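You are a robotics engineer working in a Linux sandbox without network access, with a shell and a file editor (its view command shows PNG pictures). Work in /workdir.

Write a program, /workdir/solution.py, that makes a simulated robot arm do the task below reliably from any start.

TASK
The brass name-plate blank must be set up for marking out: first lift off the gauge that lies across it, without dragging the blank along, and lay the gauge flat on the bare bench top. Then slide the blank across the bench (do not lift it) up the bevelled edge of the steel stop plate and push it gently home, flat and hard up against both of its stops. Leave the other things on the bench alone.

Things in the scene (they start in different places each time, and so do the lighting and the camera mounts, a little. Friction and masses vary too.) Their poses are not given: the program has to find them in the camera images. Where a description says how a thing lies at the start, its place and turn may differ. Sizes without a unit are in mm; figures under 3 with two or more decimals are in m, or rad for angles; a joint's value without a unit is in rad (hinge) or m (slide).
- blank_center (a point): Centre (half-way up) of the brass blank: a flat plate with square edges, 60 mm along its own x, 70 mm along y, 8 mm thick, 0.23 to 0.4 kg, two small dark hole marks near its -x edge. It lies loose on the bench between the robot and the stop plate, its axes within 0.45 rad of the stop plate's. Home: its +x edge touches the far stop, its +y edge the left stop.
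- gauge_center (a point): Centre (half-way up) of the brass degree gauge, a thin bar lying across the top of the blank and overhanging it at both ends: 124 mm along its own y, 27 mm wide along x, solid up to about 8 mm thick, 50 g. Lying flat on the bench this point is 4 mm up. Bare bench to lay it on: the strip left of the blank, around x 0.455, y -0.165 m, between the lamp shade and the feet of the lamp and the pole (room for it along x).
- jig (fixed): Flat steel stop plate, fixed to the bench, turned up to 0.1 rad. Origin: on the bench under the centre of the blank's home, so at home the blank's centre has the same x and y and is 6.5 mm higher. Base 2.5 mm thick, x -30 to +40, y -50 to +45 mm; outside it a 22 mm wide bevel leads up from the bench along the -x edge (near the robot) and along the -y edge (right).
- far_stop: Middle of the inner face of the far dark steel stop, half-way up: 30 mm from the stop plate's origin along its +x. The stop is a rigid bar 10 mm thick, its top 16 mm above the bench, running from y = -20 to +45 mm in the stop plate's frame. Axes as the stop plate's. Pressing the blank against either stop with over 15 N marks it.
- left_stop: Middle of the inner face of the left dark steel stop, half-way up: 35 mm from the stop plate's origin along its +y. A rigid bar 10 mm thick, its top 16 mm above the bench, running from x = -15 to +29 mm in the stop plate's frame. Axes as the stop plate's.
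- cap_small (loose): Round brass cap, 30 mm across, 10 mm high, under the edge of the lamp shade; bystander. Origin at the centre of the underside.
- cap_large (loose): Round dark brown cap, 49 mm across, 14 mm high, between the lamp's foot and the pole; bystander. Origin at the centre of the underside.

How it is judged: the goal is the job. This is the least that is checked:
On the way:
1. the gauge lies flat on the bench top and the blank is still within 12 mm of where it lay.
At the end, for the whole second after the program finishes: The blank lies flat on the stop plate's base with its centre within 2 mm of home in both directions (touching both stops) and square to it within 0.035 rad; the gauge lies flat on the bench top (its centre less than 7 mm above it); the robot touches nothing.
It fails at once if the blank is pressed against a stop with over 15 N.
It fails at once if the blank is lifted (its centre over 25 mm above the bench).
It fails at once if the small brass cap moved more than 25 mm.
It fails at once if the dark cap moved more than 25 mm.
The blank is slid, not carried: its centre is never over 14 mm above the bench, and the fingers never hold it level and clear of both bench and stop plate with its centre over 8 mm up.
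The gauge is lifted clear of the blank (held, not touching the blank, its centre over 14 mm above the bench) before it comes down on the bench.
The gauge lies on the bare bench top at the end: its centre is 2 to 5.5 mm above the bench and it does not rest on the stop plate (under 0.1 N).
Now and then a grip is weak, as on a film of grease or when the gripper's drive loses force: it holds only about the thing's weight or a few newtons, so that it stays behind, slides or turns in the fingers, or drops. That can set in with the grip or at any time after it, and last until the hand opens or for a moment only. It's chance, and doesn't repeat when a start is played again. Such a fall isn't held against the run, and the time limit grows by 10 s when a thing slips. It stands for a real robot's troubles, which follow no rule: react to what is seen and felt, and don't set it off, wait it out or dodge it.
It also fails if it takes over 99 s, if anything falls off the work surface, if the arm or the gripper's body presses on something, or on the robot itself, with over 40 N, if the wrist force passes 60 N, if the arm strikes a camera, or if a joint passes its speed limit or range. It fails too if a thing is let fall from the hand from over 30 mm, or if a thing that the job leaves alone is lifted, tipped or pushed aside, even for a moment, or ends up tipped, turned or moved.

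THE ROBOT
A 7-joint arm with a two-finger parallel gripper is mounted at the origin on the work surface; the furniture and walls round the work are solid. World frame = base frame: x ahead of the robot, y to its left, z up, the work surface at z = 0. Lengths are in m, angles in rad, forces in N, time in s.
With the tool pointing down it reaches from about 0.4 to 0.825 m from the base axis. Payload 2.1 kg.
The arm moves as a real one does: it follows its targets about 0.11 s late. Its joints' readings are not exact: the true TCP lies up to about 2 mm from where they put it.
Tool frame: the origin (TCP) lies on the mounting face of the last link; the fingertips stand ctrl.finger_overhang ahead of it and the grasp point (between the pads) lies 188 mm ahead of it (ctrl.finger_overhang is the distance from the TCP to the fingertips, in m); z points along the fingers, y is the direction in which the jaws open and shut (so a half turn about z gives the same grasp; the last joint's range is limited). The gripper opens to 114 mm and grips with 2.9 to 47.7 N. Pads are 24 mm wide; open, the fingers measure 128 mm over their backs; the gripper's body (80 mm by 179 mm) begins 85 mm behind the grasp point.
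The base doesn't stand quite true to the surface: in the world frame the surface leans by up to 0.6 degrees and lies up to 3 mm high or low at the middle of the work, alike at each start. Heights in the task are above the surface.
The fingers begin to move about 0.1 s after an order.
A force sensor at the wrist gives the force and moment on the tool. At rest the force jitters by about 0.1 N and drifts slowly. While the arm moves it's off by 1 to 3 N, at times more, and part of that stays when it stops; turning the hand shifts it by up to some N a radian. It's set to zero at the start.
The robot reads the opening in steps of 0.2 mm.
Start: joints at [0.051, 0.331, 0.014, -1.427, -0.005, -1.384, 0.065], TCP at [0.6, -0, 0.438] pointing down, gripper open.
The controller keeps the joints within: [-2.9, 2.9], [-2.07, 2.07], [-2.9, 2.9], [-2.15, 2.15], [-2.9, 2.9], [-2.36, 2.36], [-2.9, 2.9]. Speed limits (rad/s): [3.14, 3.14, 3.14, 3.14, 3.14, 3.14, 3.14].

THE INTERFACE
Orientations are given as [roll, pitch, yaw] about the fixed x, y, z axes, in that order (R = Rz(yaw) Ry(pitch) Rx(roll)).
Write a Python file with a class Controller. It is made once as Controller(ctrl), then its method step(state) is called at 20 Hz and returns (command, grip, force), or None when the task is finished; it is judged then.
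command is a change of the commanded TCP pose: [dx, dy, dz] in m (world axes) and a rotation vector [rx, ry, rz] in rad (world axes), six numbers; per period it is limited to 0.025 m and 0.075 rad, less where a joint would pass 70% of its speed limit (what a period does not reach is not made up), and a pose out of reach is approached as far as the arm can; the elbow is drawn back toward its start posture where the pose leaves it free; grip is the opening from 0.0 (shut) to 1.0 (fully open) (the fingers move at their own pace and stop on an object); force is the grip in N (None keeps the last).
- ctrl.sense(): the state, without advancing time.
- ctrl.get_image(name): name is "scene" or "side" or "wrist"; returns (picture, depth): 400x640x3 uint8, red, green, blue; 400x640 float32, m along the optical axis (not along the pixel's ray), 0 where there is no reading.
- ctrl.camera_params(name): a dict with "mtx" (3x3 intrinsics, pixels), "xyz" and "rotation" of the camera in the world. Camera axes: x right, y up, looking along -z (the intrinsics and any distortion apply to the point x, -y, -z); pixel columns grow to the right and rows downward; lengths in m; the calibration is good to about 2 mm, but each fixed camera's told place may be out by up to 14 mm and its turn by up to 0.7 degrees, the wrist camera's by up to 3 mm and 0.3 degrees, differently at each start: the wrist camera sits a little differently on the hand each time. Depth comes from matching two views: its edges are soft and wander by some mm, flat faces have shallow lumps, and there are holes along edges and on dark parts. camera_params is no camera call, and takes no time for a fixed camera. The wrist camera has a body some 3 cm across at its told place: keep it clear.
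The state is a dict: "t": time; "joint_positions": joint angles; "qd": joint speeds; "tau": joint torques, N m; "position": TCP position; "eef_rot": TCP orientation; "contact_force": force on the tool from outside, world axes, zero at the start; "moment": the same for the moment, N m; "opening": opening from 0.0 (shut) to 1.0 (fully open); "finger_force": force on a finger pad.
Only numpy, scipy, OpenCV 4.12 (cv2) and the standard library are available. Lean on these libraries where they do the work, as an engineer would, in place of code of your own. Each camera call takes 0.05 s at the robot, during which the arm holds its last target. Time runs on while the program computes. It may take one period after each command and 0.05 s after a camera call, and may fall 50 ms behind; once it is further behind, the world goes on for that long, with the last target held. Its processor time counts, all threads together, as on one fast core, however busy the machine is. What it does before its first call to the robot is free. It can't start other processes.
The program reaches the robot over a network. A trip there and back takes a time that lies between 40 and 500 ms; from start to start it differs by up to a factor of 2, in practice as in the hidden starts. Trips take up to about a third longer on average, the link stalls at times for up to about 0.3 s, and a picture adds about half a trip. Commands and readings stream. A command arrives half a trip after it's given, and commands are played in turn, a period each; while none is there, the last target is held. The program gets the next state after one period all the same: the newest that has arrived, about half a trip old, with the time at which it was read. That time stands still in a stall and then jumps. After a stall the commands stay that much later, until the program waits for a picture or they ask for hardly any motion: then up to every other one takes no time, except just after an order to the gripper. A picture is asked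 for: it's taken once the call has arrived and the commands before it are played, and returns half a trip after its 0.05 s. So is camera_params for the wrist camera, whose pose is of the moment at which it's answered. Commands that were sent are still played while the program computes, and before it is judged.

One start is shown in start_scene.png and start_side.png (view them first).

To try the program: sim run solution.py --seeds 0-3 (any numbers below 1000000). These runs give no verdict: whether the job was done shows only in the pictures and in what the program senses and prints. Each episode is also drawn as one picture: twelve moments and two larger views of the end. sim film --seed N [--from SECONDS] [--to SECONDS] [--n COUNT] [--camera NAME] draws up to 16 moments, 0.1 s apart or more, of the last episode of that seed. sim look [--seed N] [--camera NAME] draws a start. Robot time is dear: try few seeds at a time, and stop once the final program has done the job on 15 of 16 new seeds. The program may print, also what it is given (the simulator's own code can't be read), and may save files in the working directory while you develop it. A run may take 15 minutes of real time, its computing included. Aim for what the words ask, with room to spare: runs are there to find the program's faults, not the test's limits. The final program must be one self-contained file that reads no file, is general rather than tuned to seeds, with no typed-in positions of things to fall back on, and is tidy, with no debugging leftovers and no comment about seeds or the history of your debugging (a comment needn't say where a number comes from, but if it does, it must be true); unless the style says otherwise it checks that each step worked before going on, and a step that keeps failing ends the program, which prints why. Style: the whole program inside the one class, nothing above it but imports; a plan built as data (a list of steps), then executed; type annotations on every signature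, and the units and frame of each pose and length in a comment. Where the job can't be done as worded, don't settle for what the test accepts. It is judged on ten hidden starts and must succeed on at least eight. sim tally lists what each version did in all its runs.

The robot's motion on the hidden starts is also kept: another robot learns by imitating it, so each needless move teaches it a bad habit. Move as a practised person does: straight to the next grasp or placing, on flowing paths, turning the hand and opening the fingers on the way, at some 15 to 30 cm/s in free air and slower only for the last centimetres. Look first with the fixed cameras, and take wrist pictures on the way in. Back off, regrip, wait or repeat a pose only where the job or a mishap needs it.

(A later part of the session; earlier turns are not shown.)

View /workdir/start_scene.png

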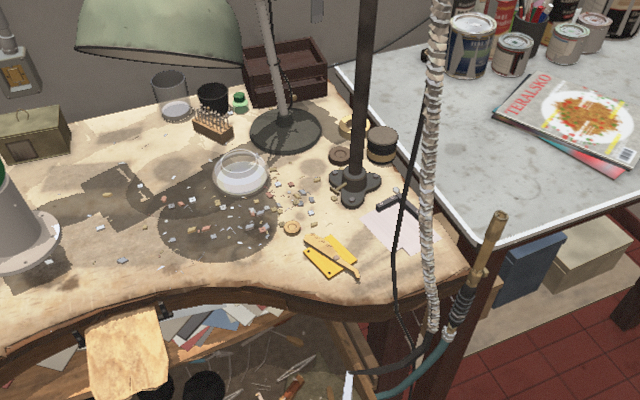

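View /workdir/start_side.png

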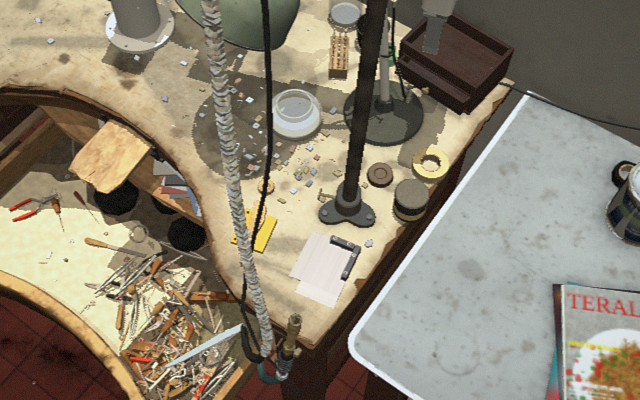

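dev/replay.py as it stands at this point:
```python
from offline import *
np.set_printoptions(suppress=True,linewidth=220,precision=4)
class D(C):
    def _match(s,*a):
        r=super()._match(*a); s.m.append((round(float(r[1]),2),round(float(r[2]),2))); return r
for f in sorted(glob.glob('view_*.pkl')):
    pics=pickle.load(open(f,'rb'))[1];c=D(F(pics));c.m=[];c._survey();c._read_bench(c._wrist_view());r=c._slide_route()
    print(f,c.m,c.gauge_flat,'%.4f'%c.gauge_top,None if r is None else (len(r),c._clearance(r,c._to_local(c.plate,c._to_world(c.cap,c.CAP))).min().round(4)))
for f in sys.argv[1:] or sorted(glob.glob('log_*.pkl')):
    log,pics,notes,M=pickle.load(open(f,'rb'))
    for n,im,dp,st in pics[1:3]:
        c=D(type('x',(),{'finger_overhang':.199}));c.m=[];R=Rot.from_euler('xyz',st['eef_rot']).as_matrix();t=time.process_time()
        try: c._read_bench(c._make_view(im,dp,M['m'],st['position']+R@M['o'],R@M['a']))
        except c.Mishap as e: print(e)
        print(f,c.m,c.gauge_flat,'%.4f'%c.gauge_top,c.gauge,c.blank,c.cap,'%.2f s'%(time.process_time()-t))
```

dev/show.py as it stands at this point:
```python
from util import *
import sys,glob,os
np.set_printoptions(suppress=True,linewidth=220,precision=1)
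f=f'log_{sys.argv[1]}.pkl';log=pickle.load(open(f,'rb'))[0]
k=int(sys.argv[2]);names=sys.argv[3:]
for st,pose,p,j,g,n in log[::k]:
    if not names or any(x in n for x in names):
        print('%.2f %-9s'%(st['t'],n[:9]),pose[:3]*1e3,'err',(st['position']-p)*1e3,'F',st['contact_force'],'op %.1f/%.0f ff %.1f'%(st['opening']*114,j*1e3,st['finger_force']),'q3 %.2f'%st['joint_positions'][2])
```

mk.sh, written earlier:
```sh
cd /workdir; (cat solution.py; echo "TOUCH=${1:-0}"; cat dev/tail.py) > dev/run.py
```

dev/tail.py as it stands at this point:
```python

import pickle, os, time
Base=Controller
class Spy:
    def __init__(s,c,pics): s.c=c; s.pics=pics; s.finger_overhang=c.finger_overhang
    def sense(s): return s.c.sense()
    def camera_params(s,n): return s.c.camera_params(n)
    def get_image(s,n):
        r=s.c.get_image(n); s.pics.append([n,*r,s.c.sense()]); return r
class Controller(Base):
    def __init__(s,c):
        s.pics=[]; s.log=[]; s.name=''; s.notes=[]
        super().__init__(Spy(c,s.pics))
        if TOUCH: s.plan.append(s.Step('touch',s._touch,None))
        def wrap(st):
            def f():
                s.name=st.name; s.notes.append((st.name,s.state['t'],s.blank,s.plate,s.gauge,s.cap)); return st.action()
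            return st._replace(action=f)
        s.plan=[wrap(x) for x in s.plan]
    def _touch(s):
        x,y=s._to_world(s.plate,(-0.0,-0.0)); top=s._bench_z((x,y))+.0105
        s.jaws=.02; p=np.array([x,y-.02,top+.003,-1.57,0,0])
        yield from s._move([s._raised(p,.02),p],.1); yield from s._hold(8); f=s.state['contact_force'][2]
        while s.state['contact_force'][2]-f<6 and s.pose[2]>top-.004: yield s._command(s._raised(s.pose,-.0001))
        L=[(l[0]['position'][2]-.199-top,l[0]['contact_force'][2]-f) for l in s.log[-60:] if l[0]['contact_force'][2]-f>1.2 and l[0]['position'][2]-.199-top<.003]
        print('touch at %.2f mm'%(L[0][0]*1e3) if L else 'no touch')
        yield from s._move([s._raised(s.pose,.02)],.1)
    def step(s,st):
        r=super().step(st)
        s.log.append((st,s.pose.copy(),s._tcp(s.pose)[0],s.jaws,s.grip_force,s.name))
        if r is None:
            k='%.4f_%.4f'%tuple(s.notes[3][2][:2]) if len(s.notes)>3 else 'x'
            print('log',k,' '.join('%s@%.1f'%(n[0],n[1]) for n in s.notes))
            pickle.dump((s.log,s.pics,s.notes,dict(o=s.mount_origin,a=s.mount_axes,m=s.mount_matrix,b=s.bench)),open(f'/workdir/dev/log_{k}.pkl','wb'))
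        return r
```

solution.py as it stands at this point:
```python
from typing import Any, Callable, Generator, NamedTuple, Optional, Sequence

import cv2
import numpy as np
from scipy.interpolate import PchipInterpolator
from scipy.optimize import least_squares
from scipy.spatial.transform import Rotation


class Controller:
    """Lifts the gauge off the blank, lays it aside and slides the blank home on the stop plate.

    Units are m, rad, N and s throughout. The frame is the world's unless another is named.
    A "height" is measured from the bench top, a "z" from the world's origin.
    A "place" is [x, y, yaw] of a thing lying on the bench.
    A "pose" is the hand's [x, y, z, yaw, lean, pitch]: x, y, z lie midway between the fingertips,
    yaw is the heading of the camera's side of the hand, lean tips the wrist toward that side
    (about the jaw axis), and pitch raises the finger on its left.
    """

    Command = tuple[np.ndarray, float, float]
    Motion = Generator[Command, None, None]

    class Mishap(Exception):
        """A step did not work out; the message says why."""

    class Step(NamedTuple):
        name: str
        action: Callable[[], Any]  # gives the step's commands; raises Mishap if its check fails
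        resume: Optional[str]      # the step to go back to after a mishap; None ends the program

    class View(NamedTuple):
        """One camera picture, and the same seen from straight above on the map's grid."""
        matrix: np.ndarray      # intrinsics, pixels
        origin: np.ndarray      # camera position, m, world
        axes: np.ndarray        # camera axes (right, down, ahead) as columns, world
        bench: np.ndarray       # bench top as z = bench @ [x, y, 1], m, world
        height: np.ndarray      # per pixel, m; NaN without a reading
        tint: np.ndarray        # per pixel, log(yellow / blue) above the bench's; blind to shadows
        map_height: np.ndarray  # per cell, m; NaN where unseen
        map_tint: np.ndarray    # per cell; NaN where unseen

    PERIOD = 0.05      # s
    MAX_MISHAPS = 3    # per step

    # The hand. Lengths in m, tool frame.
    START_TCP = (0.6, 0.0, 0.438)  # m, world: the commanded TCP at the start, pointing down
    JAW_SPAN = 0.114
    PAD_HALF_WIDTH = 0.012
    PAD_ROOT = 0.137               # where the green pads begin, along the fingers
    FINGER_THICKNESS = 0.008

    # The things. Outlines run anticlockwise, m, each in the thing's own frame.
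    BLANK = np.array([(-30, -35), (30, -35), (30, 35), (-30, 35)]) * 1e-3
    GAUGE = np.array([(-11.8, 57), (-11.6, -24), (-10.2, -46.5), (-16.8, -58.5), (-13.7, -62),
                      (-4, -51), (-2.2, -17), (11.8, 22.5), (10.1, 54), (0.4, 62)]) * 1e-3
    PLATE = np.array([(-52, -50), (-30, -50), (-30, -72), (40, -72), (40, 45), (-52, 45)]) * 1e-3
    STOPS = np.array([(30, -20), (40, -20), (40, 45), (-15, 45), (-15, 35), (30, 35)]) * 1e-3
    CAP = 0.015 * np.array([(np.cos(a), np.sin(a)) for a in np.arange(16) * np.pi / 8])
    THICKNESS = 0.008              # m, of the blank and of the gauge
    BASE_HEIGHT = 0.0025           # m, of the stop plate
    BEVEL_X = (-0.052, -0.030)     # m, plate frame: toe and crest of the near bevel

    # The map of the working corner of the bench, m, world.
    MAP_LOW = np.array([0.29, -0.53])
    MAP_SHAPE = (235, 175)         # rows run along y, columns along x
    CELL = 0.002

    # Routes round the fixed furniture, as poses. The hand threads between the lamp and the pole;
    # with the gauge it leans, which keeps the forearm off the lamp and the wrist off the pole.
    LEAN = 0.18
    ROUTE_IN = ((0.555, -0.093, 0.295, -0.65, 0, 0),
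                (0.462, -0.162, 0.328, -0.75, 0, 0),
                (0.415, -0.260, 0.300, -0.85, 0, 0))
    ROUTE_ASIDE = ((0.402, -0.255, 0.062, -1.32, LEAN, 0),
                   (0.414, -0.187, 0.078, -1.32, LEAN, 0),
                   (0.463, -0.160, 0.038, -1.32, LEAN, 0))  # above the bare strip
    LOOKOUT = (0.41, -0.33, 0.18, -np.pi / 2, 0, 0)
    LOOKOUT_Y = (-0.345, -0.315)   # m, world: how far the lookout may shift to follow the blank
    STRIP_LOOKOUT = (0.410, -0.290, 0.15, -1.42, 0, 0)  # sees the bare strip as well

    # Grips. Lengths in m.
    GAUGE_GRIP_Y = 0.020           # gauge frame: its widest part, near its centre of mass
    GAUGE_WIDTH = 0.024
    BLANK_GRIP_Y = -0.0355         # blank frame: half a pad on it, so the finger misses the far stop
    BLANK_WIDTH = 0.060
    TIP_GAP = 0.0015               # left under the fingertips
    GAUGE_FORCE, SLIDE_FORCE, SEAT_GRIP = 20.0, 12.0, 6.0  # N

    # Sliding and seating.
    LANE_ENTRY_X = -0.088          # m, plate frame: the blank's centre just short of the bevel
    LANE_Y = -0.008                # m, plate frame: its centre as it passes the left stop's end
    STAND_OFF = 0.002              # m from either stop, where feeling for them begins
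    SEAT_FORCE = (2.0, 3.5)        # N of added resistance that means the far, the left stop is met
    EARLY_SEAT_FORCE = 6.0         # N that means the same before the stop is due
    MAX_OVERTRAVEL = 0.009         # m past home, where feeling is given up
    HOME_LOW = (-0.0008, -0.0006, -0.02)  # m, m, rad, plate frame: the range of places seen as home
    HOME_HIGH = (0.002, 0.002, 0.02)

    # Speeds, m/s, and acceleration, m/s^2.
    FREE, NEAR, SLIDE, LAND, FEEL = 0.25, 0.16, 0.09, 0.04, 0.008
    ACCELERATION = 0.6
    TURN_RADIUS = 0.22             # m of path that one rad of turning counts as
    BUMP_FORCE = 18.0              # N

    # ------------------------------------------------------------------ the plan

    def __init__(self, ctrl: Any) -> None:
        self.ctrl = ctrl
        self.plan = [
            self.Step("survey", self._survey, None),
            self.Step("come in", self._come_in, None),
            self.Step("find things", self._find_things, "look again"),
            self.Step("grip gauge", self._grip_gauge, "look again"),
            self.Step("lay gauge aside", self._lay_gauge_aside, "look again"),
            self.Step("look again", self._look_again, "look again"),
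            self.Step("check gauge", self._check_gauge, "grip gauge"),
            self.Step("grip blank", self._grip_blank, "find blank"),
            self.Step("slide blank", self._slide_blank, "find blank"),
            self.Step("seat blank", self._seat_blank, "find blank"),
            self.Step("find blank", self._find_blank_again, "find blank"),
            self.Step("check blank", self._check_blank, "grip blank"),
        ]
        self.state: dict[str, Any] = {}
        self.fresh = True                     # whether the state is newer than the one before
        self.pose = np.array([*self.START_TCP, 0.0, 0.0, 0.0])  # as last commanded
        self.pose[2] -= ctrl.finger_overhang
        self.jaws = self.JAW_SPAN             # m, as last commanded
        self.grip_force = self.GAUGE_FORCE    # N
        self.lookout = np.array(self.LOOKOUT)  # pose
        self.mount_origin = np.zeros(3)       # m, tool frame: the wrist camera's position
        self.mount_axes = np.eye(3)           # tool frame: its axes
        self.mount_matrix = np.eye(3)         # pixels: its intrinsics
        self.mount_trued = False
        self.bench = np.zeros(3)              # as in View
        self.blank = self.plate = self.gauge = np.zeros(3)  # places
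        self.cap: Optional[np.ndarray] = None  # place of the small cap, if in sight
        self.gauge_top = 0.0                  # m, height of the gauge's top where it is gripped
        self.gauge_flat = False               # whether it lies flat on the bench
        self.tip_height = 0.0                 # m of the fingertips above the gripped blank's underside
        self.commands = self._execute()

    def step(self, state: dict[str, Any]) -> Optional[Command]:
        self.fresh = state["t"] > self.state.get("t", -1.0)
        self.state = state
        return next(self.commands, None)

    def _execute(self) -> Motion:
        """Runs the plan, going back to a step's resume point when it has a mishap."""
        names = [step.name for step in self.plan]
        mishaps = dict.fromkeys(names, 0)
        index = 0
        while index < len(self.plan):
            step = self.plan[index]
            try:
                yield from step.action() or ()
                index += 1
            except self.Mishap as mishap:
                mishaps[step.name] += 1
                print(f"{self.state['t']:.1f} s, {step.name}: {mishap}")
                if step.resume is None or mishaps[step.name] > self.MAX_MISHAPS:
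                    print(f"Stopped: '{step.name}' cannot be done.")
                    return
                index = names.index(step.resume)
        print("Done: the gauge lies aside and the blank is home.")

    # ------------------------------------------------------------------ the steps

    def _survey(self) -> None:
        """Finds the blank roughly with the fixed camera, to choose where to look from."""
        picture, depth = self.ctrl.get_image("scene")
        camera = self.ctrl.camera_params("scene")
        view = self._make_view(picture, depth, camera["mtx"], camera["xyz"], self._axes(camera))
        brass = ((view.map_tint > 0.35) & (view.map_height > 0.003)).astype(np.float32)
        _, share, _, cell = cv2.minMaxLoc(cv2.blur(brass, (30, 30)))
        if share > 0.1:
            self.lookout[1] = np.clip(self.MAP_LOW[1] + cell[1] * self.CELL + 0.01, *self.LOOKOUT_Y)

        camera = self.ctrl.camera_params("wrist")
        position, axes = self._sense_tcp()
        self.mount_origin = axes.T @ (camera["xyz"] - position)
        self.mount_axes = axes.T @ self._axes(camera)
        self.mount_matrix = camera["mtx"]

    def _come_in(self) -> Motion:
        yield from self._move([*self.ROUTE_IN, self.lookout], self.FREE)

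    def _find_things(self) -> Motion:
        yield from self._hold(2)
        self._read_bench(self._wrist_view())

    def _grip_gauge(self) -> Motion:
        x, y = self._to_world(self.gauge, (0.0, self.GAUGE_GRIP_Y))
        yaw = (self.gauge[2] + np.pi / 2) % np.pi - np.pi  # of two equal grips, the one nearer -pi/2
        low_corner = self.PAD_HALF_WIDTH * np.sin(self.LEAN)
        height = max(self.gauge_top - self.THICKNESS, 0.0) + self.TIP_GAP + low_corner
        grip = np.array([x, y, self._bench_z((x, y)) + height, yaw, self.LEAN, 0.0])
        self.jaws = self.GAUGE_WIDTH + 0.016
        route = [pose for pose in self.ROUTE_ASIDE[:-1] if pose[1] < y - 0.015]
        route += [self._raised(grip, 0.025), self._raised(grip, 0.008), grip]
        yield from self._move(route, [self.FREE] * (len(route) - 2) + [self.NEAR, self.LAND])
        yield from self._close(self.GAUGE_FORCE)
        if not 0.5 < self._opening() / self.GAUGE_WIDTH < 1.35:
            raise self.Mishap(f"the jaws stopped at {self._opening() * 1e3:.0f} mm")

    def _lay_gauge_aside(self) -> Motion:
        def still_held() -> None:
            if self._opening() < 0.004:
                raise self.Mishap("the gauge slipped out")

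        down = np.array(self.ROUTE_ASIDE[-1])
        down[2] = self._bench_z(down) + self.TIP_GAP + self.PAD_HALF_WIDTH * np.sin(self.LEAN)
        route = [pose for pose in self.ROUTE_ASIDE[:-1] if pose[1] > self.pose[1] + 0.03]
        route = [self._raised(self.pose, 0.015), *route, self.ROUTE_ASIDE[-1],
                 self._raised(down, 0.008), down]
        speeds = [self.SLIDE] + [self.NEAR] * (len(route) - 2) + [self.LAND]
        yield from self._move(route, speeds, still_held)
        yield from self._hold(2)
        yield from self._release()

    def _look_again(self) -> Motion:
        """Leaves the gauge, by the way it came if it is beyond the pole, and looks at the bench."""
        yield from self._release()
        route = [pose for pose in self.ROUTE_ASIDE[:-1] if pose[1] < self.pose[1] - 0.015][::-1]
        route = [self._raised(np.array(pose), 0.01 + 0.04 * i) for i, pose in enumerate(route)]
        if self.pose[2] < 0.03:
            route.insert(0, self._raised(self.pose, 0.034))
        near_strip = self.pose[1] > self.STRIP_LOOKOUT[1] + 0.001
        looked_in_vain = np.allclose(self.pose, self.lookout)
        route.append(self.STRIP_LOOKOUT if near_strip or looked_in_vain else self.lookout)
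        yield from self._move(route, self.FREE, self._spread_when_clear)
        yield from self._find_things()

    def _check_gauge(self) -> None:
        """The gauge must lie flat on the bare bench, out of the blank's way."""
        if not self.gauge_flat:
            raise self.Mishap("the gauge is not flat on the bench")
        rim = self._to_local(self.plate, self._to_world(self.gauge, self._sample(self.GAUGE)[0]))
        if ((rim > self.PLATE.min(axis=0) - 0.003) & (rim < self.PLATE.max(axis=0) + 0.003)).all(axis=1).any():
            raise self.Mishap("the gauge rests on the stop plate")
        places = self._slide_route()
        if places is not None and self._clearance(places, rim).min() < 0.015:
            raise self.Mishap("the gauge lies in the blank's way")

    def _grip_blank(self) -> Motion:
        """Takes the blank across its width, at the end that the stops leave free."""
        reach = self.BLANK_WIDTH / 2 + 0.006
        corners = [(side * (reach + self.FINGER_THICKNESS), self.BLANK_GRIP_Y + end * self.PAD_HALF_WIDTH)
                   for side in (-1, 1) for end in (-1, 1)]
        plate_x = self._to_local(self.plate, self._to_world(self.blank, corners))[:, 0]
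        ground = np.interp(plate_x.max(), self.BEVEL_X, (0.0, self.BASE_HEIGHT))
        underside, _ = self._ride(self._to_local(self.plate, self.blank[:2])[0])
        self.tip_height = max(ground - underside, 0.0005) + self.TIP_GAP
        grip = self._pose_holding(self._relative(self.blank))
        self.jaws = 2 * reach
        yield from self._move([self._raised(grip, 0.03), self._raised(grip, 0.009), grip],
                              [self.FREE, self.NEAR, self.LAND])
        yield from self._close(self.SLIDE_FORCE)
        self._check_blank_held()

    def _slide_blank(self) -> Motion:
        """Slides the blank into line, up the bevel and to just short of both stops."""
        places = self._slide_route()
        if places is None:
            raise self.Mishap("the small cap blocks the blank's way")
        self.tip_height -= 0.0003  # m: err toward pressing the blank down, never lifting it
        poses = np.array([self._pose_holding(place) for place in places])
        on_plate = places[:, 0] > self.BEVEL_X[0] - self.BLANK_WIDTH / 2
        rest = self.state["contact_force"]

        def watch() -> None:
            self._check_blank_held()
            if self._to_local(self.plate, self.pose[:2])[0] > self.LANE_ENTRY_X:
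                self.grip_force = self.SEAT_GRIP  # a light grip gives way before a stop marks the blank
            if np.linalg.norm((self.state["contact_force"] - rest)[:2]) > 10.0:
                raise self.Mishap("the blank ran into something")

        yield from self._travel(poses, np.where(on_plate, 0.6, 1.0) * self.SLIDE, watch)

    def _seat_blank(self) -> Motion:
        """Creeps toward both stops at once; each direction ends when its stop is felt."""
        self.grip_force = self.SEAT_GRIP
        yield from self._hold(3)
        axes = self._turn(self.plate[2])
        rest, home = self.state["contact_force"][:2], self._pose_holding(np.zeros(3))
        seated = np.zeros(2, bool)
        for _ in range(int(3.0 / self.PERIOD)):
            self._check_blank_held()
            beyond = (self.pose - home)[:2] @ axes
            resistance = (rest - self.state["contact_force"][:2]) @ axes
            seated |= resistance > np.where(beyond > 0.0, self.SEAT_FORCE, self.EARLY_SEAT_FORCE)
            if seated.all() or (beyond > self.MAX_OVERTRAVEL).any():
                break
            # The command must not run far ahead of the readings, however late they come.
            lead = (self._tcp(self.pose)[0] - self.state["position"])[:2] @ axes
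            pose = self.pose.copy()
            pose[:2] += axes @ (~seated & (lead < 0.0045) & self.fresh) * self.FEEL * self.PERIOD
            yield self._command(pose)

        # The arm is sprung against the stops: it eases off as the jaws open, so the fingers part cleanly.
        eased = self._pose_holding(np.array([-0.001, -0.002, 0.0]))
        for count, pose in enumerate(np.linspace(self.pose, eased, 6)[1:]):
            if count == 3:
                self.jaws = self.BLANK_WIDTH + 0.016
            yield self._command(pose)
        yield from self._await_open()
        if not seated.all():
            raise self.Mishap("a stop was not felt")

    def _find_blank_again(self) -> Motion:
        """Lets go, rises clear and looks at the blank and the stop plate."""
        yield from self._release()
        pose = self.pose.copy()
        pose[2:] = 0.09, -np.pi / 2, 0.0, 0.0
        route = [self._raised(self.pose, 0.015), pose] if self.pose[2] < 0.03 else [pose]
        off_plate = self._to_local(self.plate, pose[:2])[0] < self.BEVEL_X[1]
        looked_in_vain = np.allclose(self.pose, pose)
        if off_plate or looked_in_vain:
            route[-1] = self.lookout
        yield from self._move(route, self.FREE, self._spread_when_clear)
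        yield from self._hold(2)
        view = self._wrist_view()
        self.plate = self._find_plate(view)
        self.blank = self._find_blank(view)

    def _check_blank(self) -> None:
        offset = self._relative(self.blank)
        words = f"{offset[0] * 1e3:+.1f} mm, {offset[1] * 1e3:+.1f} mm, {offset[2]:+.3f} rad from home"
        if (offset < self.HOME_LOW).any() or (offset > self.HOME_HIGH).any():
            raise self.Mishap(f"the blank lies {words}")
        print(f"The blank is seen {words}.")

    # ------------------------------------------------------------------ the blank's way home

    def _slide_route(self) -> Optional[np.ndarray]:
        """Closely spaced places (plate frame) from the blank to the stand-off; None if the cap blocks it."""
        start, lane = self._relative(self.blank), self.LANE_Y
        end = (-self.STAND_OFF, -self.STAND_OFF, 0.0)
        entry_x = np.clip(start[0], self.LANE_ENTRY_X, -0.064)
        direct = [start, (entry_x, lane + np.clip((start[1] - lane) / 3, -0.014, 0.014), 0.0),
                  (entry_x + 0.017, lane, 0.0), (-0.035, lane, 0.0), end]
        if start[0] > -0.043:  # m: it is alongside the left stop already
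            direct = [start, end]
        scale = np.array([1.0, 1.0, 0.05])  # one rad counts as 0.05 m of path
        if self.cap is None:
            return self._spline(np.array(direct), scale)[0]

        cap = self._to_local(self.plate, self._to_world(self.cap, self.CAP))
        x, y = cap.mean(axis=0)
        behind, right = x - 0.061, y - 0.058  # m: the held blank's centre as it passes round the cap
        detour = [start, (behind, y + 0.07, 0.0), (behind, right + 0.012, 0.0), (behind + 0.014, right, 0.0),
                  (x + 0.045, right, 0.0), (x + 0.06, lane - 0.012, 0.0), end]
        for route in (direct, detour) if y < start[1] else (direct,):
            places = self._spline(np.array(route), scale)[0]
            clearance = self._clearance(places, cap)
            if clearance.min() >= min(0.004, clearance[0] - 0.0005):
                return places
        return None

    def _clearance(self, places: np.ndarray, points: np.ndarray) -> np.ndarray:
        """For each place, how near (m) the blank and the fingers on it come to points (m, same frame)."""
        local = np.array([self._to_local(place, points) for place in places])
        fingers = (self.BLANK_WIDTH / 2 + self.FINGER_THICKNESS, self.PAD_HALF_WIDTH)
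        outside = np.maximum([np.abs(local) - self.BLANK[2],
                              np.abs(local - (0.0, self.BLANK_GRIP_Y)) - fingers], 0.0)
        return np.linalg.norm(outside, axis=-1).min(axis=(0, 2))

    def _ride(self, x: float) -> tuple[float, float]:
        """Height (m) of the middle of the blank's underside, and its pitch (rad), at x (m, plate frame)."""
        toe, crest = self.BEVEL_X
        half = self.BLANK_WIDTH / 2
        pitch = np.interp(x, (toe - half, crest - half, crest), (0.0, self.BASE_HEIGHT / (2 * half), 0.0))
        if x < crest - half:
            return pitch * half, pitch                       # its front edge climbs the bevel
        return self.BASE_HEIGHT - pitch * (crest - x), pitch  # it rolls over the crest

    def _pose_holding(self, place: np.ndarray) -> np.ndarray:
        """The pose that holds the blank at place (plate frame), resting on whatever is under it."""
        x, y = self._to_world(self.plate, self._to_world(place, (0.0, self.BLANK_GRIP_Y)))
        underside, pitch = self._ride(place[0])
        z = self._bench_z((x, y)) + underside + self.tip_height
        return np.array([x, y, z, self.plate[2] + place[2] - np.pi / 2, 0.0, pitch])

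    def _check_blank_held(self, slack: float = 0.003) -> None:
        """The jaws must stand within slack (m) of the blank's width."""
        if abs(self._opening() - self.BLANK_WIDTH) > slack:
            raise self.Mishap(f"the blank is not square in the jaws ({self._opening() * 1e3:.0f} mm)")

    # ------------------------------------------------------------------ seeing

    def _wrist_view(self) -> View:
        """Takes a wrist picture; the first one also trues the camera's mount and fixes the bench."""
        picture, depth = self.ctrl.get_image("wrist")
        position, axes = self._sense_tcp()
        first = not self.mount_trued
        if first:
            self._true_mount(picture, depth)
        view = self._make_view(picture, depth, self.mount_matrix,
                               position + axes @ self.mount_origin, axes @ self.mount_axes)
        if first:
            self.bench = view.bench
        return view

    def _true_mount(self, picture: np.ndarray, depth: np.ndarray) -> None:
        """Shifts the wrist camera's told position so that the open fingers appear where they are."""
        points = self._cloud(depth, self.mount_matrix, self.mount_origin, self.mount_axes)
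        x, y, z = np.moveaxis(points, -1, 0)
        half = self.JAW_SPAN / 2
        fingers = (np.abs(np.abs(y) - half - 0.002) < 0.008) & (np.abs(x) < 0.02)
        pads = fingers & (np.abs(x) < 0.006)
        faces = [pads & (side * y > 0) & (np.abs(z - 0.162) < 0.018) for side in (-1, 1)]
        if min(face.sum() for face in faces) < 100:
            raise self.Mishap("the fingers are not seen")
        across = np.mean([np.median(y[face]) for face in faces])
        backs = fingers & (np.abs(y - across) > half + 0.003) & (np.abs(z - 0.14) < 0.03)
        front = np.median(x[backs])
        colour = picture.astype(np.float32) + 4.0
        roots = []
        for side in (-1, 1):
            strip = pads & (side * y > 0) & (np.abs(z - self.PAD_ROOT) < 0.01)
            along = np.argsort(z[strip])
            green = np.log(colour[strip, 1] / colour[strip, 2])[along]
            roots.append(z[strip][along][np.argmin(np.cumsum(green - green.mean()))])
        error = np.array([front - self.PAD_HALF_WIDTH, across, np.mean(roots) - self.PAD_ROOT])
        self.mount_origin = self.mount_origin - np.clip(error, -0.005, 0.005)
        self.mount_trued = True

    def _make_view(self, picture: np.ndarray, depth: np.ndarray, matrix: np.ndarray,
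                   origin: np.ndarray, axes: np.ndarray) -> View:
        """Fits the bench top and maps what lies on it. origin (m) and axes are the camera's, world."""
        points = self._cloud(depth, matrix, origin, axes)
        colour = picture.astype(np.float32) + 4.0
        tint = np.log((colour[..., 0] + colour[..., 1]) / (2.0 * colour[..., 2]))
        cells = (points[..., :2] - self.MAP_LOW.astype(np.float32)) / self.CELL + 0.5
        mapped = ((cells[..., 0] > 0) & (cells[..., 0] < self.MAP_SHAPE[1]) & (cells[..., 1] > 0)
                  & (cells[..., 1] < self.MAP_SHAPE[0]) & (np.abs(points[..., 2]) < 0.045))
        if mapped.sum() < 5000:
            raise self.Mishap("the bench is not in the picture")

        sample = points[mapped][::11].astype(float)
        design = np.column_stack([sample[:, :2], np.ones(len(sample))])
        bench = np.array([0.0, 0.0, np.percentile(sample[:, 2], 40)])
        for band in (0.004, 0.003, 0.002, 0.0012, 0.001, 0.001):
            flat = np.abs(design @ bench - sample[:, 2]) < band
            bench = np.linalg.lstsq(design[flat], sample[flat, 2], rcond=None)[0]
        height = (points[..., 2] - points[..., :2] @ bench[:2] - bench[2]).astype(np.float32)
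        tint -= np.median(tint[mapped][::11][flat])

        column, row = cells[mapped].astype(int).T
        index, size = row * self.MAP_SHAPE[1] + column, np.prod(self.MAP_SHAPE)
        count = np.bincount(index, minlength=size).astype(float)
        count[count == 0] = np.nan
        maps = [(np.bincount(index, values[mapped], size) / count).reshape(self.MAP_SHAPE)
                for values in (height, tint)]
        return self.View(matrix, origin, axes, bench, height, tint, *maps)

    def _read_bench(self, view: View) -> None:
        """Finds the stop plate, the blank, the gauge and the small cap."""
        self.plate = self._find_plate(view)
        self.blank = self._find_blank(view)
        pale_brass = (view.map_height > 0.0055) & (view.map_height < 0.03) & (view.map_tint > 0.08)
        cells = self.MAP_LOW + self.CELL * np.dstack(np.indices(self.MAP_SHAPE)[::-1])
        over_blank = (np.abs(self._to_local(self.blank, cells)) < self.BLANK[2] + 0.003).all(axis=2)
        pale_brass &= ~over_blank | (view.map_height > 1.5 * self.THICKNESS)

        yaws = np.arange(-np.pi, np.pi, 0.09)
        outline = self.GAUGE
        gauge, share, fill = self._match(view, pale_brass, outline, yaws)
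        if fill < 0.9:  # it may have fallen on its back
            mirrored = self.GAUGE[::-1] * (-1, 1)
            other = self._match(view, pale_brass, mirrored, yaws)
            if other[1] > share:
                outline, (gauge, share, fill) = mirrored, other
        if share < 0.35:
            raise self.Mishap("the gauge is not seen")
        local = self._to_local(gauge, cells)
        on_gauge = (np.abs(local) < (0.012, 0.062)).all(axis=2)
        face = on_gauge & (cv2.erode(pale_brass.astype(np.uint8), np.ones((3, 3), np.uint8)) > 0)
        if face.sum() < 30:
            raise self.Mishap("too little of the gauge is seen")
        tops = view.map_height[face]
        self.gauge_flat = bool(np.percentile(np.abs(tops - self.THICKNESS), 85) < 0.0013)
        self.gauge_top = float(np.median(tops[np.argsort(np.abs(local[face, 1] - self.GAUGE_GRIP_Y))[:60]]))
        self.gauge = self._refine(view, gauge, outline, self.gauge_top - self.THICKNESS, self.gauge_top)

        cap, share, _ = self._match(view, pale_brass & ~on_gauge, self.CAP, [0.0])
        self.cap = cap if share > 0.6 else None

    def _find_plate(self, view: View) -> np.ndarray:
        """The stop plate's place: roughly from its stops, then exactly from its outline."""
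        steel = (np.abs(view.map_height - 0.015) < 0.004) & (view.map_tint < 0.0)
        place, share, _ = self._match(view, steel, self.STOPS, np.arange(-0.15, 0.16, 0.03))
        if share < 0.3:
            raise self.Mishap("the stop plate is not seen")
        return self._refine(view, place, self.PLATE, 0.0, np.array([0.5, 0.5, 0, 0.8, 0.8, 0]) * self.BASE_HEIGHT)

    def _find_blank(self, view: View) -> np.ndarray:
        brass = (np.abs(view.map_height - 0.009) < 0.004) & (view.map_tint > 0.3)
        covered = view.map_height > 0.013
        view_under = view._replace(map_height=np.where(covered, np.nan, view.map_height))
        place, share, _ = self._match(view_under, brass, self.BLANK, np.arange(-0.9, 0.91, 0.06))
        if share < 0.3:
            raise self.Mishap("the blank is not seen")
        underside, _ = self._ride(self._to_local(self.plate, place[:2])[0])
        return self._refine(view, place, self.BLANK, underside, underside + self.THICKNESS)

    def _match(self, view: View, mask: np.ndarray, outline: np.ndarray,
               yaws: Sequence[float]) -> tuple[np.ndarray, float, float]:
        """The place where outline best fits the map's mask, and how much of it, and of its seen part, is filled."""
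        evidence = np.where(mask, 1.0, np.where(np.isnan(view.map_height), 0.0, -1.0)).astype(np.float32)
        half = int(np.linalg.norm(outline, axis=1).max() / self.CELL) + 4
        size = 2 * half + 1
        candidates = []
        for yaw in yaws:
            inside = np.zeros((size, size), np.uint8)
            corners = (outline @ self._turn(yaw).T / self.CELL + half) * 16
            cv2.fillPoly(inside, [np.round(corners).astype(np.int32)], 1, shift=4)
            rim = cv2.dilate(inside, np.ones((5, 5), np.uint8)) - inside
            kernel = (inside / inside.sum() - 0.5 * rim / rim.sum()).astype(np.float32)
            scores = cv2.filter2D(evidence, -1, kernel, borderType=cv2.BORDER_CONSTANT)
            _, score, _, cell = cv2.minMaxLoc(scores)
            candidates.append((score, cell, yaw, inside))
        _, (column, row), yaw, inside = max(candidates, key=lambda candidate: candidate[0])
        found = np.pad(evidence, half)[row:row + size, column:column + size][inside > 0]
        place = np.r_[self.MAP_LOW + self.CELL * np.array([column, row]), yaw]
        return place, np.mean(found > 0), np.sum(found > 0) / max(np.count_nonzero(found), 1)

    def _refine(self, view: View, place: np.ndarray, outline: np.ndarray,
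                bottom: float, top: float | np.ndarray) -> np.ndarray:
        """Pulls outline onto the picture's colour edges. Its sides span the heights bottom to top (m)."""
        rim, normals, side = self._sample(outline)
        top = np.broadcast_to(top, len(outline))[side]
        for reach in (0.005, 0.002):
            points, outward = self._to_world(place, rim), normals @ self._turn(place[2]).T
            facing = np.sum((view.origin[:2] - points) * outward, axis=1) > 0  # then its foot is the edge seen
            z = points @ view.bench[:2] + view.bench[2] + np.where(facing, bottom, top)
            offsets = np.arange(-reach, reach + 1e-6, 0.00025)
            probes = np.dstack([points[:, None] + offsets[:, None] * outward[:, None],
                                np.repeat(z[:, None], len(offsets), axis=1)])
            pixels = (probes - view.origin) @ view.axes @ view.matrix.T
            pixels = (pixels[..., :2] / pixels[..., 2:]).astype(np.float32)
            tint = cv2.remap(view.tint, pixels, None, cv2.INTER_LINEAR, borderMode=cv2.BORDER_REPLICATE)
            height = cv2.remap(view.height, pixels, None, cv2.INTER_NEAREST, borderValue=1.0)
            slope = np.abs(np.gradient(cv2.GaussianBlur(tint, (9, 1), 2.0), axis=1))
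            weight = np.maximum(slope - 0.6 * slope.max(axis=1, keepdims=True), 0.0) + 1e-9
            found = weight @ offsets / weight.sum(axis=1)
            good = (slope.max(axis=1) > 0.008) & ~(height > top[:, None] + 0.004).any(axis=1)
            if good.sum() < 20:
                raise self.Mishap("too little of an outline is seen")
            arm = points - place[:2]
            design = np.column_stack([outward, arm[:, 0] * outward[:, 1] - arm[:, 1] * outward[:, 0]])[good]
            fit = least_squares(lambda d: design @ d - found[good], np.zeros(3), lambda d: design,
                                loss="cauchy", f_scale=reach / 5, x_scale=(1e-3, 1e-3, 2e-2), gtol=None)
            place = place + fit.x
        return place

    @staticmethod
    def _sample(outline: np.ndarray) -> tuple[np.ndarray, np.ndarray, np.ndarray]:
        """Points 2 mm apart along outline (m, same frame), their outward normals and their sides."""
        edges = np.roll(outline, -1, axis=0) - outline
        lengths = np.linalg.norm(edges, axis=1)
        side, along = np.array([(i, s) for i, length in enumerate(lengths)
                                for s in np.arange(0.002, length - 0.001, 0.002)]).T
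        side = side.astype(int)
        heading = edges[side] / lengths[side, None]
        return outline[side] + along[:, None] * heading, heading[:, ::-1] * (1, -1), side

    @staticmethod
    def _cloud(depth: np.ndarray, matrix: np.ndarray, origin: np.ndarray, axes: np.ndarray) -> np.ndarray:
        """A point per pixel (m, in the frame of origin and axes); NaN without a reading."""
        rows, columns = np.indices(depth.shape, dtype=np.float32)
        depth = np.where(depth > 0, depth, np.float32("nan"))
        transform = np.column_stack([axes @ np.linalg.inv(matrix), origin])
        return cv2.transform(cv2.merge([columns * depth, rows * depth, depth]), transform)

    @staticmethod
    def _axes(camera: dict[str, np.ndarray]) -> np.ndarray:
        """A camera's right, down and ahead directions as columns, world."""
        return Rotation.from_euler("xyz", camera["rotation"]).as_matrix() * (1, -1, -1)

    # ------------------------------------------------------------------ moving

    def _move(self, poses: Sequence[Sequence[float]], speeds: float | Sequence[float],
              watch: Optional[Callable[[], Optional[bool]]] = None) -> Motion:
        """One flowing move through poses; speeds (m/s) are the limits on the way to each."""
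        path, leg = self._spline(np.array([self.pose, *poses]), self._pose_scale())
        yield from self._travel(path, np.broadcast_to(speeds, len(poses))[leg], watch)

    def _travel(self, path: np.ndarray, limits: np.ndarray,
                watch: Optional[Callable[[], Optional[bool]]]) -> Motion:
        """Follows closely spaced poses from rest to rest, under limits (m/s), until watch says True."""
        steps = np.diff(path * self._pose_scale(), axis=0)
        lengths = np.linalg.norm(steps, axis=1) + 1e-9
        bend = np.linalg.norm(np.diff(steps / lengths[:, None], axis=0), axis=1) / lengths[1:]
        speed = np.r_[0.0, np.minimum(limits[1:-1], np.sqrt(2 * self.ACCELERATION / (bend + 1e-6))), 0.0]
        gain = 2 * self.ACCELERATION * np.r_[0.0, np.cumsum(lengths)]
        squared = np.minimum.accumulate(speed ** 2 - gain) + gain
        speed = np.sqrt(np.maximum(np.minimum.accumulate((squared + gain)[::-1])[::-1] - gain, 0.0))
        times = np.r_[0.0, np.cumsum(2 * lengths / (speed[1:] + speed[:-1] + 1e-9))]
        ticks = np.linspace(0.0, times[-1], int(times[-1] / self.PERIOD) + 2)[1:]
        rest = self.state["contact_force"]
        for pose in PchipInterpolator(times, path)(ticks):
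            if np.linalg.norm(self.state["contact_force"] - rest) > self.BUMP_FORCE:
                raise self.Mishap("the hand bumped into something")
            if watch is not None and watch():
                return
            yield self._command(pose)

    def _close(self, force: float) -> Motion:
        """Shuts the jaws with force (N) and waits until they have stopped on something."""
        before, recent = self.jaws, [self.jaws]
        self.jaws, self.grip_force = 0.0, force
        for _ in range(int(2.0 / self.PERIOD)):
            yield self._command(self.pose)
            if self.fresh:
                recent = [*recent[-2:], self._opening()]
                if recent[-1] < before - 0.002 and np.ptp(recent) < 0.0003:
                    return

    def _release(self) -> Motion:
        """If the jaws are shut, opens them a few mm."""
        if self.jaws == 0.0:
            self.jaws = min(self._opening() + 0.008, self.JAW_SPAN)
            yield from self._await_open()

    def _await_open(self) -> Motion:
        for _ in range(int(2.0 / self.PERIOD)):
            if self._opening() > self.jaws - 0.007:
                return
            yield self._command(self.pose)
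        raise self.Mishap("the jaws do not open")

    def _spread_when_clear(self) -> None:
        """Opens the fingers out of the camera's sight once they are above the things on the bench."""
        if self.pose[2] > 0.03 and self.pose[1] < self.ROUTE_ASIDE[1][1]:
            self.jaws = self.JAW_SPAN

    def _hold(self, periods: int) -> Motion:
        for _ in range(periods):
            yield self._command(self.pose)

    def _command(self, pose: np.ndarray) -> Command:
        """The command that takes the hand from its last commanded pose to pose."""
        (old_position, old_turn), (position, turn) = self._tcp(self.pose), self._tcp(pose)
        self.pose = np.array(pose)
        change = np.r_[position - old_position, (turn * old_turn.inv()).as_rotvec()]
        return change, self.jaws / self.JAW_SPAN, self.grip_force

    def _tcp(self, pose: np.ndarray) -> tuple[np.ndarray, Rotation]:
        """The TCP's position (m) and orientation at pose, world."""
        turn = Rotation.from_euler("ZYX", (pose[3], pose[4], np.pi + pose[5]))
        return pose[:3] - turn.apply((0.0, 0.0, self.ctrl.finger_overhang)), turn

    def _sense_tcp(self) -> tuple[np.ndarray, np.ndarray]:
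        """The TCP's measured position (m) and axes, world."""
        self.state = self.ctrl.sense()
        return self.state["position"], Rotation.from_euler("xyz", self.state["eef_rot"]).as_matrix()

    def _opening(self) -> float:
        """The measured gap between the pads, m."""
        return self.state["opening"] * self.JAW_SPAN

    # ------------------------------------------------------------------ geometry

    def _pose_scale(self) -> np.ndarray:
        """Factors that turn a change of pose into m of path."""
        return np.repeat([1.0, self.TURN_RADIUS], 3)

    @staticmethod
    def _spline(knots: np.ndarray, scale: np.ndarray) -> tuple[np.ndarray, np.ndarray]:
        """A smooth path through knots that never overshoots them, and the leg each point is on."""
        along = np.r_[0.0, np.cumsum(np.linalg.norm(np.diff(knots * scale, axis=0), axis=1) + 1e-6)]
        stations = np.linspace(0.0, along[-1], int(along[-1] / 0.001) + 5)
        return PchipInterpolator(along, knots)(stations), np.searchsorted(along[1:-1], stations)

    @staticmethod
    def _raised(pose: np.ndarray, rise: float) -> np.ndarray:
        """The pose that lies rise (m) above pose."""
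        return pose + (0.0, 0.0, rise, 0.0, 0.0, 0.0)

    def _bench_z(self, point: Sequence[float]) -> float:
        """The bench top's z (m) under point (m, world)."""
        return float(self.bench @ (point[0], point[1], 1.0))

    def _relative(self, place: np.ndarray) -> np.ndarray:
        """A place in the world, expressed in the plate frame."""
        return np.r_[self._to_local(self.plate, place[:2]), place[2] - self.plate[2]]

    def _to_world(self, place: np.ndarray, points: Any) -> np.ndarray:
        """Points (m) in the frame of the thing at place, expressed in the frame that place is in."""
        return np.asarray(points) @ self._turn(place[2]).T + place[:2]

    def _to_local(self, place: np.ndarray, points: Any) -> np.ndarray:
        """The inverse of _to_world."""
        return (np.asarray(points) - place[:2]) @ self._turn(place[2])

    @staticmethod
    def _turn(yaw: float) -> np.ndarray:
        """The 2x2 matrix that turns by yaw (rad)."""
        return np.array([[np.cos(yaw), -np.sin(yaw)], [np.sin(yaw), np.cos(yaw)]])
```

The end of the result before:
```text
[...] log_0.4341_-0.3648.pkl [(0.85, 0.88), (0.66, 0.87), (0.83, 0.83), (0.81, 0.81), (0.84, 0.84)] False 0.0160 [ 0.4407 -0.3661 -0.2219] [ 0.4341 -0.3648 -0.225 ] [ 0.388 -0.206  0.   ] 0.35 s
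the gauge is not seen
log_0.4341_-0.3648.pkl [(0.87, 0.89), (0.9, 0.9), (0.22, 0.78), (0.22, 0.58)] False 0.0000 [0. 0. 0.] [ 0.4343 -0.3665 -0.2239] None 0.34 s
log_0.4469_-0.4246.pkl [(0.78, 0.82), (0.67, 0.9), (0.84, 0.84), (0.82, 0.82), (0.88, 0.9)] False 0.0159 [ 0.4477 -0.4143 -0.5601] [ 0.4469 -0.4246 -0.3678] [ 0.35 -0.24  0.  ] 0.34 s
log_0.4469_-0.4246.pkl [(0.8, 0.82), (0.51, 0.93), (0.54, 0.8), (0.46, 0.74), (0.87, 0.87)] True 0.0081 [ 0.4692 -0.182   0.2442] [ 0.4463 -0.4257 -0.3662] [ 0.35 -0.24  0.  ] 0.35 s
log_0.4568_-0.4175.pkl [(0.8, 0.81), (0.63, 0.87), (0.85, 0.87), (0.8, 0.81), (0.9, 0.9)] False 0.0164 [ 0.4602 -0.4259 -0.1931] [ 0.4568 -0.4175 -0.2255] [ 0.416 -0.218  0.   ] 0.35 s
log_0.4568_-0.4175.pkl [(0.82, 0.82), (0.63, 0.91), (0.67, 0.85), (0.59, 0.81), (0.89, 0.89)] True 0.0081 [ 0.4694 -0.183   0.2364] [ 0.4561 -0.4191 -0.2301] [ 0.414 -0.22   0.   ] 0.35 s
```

```bash
cd /workdir; python - <<'E'
s=open('solution.py').read()
def rep(a,b):
    global s
    assert s.count(a)==1,(a,s.count(a)); s=s.replace(a,b)
def block(a,b,new):
    global s
    i=s.index(a);j=s.index(b,i);s=s[:i]+new+s[j:]
block("        yaws = np.arange(-np.pi","        if share < 0.35:",'''        outline, mirrored = self.GAUGE, self.GAUGE[::-1] * (-1, 1)
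        gauge, share, score = self._match(view, pale_brass, outline, np.arange(-np.pi, np.pi, 0.1))
        on_its_back = self._match(view, pale_brass, mirrored, gauge[2] + np.arange(-0.3, 0.31, 0.1))
        if on_its_back[2] > score + 0.03:
            outline, (gauge, share, score) = mirrored, on_its_back
''')
rep("and how much of it, and of its seen part, is filled.","the share of it filled, and the fit's score.")
rep("_, (column, row), yaw, inside = max(","score, (column, row), yaw, inside = max(")
rep("found = np.pad(evidence, half)[row:row + size, column:column + size][inside > 0]","filled = np.pad(mask, half)[row:row + size, column:column + size][inside > 0]")
rep("""        place = np.r_[self.MAP_LOW + self.CELL * np.array([column, row]), yaw]
        return place, np.mean(found > 0), np.sum(found > 0) / max(np.count_nonzero(found), 1)
""","""        return np.r_[self.MAP_LOW + self.CELL * np.array([column, row]), yaw], filled.mean(), score
""")
rep("(0.410, -0.290, 0.15, -1.42, 0, 0)","(0.410, -0.286, 0.16, -1.42, 0, 0)")
open('solution.py','w').write(s)

t=open('dev/tail.py').read()
t=t.replace("        if TOUCH: s.plan.append(s.Step('touch',s._touch,None))","        if TOUCH==1: s.plan.append(s.Step('touch',s._touch,None))\n        if TOUCH==2: s.plan[9:]=[s.Step('fuse',s._fuse,None)]\n        s.fault=0")
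t=t.replace("    def step(s,st):\n        r=super().step(st)\n",'''    def _fuse(s):
        for d in ((.014,-.003,0),(-.003,-.003,0)):
            yield from s._move([s._pose_holding(np.array(d))],.03); yield from s._hold(10)
        yield from s._release()
    def step(s,st):
        r=super().step(st)
        if r is not None and TOUCH>=3:
            hit={3:s.name=='lay gauge aside' and s.pose[1]>-.29,4:s.name=='lay gauge aside' and s.pose[1]>-.215,5:s.name=='lay gauge aside',6:s.name=='slide blank' and s._to_local(s.plate,s.pose[:2])[0]>-.105}[TOUCH]
            if (hit or s.fault) and s.fault<(10 if TOUCH>=5 else 6): s.fault+=1; r=(r[0],(.064 if TOUCH==6 else .03)/.114,r[2])
''')
open('dev/tail.py','w').write(t)
E
cd dev; OMP_NUM_THREADS=1 python replay.py | cut -c1-130; sh mk.sh 2; cd ..; sim run dev/run.py --seeds 4; for s in 6 7 8 9 10 11; do sim look --seed $s; done > dev/l.txt; python - <<'E'
import cv2,numpy as np
F=[l.split()[-1] for l in open('/workdir/dev/l.txt')]
cv2.imwrite('/workdir/dev/a.png',np.hstack([cv2.imread(f)[150:330,220:460] for f in F]))
E
cd dev; python show.py $(ls -t log_* | head -1 | sed 's/log_//;s/.pkl//') 2 fuse
```

View /workdir/dev/a.png

```text
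view_1032318.pkl [(0.79, 1.08), (0.62, 0.98), (0.88, 1.1), (0.79, 0.9), (0.91, 1.29)] False 0.0163 (117, np.float64(0.1154))
view_1089215.pkl [(0.86, 1.18), (0.66, 1.01), (0.92, 1.26), (0.81, 0.98), (0.84, 1.18)] False 0.0161 (125, np.float64(0.1058))
view_1090014.pkl [(0.78, 1.07), (0.66, 0.98), (0.89, 1.21), (0.8, 0.98), (0.87, 1.24)] False 0.0163 (145, np.float64(0.1188))
view_1179711.pkl [(0.78, 1.06), (0.63, 0.97), (0.87, 1.18), (0.81, 0.93), (0.88, 1.25)] False 0.0161 (154, np.float64(0.0933))
view_821914.pkl [(0.84, 1.13), (0.67, 1.06), (0.87, 1.19), (0.81, 0.93), (0.85, 1.2)] False 0.0160 (349, np.float64(0.0077))
view_841781.pkl [(0.8, 1.1), (0.68, 1.04), (0.89, 1.16), (0.8, 0.94), (0.86, 1.21)] False 0.0162 (128, np.float64(0.0671))
view_850063.pkl [(0.81, 1.09), (0.68, 1.03), (0.89, 1.18), (0.78, 0.92), (0.93, 1.33)] False 0.0159 (132, np.float64(0.1249))
view_880641.pkl [(0.82, 1.1), (0.68, 1.05), (0.87, 1.15), (0.8, 0.98), (0.83, 1.16)] False 0.0163 (127, np.float64(0.0936))
view_899202.pkl [(0.75, 0.98), (0.66, 1.03), (0.9, 1.27), (0.79, 0.91), (0.91, 1.31)] False 0.0164 (163, np.float64(0.0505))
view_910609.pkl [(0.83, 1.13), (0.67, 1.04), (0.9, 1.23), (0.8, 0.97), (0.87, 1.24)] False 0.0160 (190, np.float64(0.0394))
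log_0.4115_-0.2946.pkl [(0.89, 1.28), (0.67, 1.04), (0.91, 1.25), (0.79, 0.92), (0.91, 1.31)] False 0.0159 [ 0.4117 -0.2919 -0.526
log_0.4115_-0.2946.pkl [(0.86, 1.17), (0.94, 1.36), (0.72, 0.96), (0.71, 0.84), (0.88, 1.27)] True 0.0081 [ 0.469  -0.1815  0.2503
log_0.4340_-0.3649.pkl [(0.87, 1.24), (0.66, 1.0), (0.92, 1.25), (0.82, 0.99), (0.83, 1.16)] False 0.0161 [ 0.4406 -0.3661 -0.2224
log_0.4340_-0.3649.pkl [(0.82, 1.07), (0.91, 1.32), (0.69, 0.94), (0.69, 0.81), (0.88, 1.26)] True 0.0083 [ 0.469  -0.1806  0.2401
log_0.4341_-0.3648.pkl [(0.85, 1.19), (0.66, 1.01), (0.91, 1.23), (0.81, 0.98), (0.84, 1.19)] False 0.0160 [ 0.4407 -0.3661 -0.222
the gauge is not seen
log_0.4341_-0.3648.pkl [(0.87, 1.17), (0.9, 1.31), (0.21, 0.36), (0.21, 0.32)] False 0.0000 [0. 0. 0.] [ 0.4343 -0.3665 -0.2239] N
log_0.4469_-0.4246.pkl [(0.78, 1.05), (0.67, 1.0), (0.89, 1.2), (0.82, 1.03), (0.88, 1.29)] False 0.0159 [ 0.4477 -0.4143 -0.5602]
log_0.4469_-0.4246.pkl [(0.8, 1.07), (0.51, 0.74), (0.5, 0.69), (0.49, 0.59), (0.87, 1.25)] True 0.0082 [ 0.4692 -0.182   0.244 ] 
log_0.4568_-0.4175.pkl [(0.8, 1.07), (0.63, 0.97), (0.88, 1.1), (0.8, 0.94), (0.9, 1.26)] False 0.0164 [ 0.4602 -0.4259 -0.1931] [
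log_0.4568_-0.4175.pkl [(0.82, 1.11), (0.63, 0.87), (0.64, 0.85), (0.64, 0.75), (0.89, 1.26)] True 0.0081 [ 0.4694 -0.1829  0.2375
seed 4: ran (19.44 s, 0.49 s of it while the program computed)
  peaks (forces smoothed over 0.04 s; joint_speed as a share of its limit): {'wrist_N': 14.26, 'joint_speed': 0.35}
  printed:
    Done: the gauge lies aside and the blank is home.
    log 0.4340_-0.3649 survey@0.0 come in@0.2 find things@3.3 grip gauge@3.5 lay gauge aside@5.8 look again@9.0 check gauge@11.0 grip blank@11.0 slide blank@13.3 fuse@15.6
seed 4 drawn, picture: /workdir/pics/film_20_4.png
1 run
15.67 fuse      [ 552.3 -406.2    4.5] err [-6.7 -0.7 -0.3] F [-0.3  3.1  4.9] op 60.1/0 ff 6.0 q3 0.02
15.77 fuse      [ 555.2 -406.6    4.5] err [-5.7  0.6 -0.3] F [-0.7  3.3  5.1] op 60.1/0 ff 6.0 q3 0.02
15.87 fuse      [ 558.1 -407.     4.5] err [-6.5  1.1 -0.4] F [-0.8  3.4  5.9] op 60.1/0 ff 6.0 q3 0.02
15.96 fuse      [ 561.  -407.4    4.5] err [-7.7  1.1 -0.4] F [-2.6  4.8  6.6] op 60.1/0 ff 6.0 q3 0.03
16.06 fuse      [ 563.9 -407.8    4.5] err [-9.6  0.9 -0.6] F [-5.2  6.5  8.5] op 60.1/0 ff 6.0 q3 0.03
16.17 fuse      [ 566.  -408.1    4.5] err [-10.5   0.   -0.8] F [-6.8  7.7  9.3] op 60.1/0 ff 6.0 q3 0.02
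16.27 fuse      [ 566.  -408.1    4.5] err [-9.3 -1.7 -1. ] F [-8.3  6.   8.8] op 60.1/0 ff 6.0 q3 0.02
16.37 fuse      [ 566.  -408.1    4.5] err [-8.3 -3.3 -1.2] F [-9.  5.  9.] op 60.3/0 ff 6.0 q3 0.02
16.47 fuse      [ 566.  -408.1    4.5] err [-8.1 -3.6 -1.2] F [-9.4  5.   9.5] op 60.3/0 ff 6.0 q3 0.02
16.56 fuse      [ 566.  -408.1    4.5] err [-8.  -3.6 -1.2] F [-9.3  5.2  9.2] op 60.3/0 ff 6.0 q3 0.02
16.66 fuse      [ 566.  -408.1    4.5] err [-8.  -3.6 -1.2] F [-9.2  5.3  9.2] op 60.3/0 ff 6.0 q3 0.02
16.77 fuse      [ 564.  -408.     4.5] err [-5.9 -3.8 -1.2] F [-8.9  5.2  9.1] op 60.3/0 ff 6.0 q3 0.02
16.87 fuse      [ 561.1 -407.7    4.5] err [-3.  -3.9 -1.2] F [-9.4  5.1  9.3] op 60.3/0 ff 6.0 q3 0.02
16.96 fuse      [ 558.3 -407.5    4.5] err [-0.3 -4.3 -1.2] F [-9.   5.7 10.3] op 60.3/0 ff 6.0 q3 0.02
17.07 fuse      [ 555.4 -407.3    4.5] err [ 1.8 -4.3 -1.3] F [-6.6  5.4 10.5] op 60.3/0 ff 6.0 q3 0.02
17.16 fuse      [ 552.6 -407.     4.5] err [ 3.7 -4.2 -1.3] F [-4.9  4.3  8.7] op 60.1/0 ff 6.0 q3 0.02
17.26 fuse      [ 549.8 -406.8    4.5] err [ 5.2 -4.1 -1.4] F [-1.8  2.6  6.7] op 60.1/0 ff 6.0 q3 0.03
17.37 fuse      [ 549.1 -406.8    4.5] err [ 4.6 -3.6 -1.2] F [0.5 2.  5.2] op 60.1/0 ff 6.0 q3 0.03
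17.47 fuse      [ 549.1 -406.8    4.5] err [ 3.5 -3.  -1.1] F [1.2 2.  5.4] op 60.1/0 ff 6.0 q3 0.03
17.57 fuse      [ 549.1 -406.8    4.5] err [ 2.9 -2.7 -0.9] F [1.1 2.2 5.2] op 60.1/0 ff 6.1 q3 0.03
17.67 fuse      [ 549.1 -406.8    4.5] err [ 2.9 -2.5 -1. ] F [1.3 2.3 5.4] op 60.1/0 ff 6.1 q3 0.03
17.77 fuse      [ 549.1 -406.8    4.5] err [ 2.9 -2.5 -1. ] F [1.1 2.1 5.4] op 60.1/0 ff 6.1 q3 0.03
17.87 fuse      [ 549.1 -406.8    4.5] err [ 2.9 -2.5 -1. ] F [1.1 2.1 5.4] op 60.1/68 ff 6.1 q3 0.03
17.96 fuse      [ 549.1 -406.8    4.5] err [ 2.8 -2.5 -1. ] F [1.3 2.1 5.4] op 60.1/68 ff 6.1 q3 0.03
18.07 fuse      [ 549.1 -406.8    4.5] err [ 2.8 -2.2 -1.4] F [1.6 2.4 0.9] op 61.2/68 ff 0.0 q3 0.03
```

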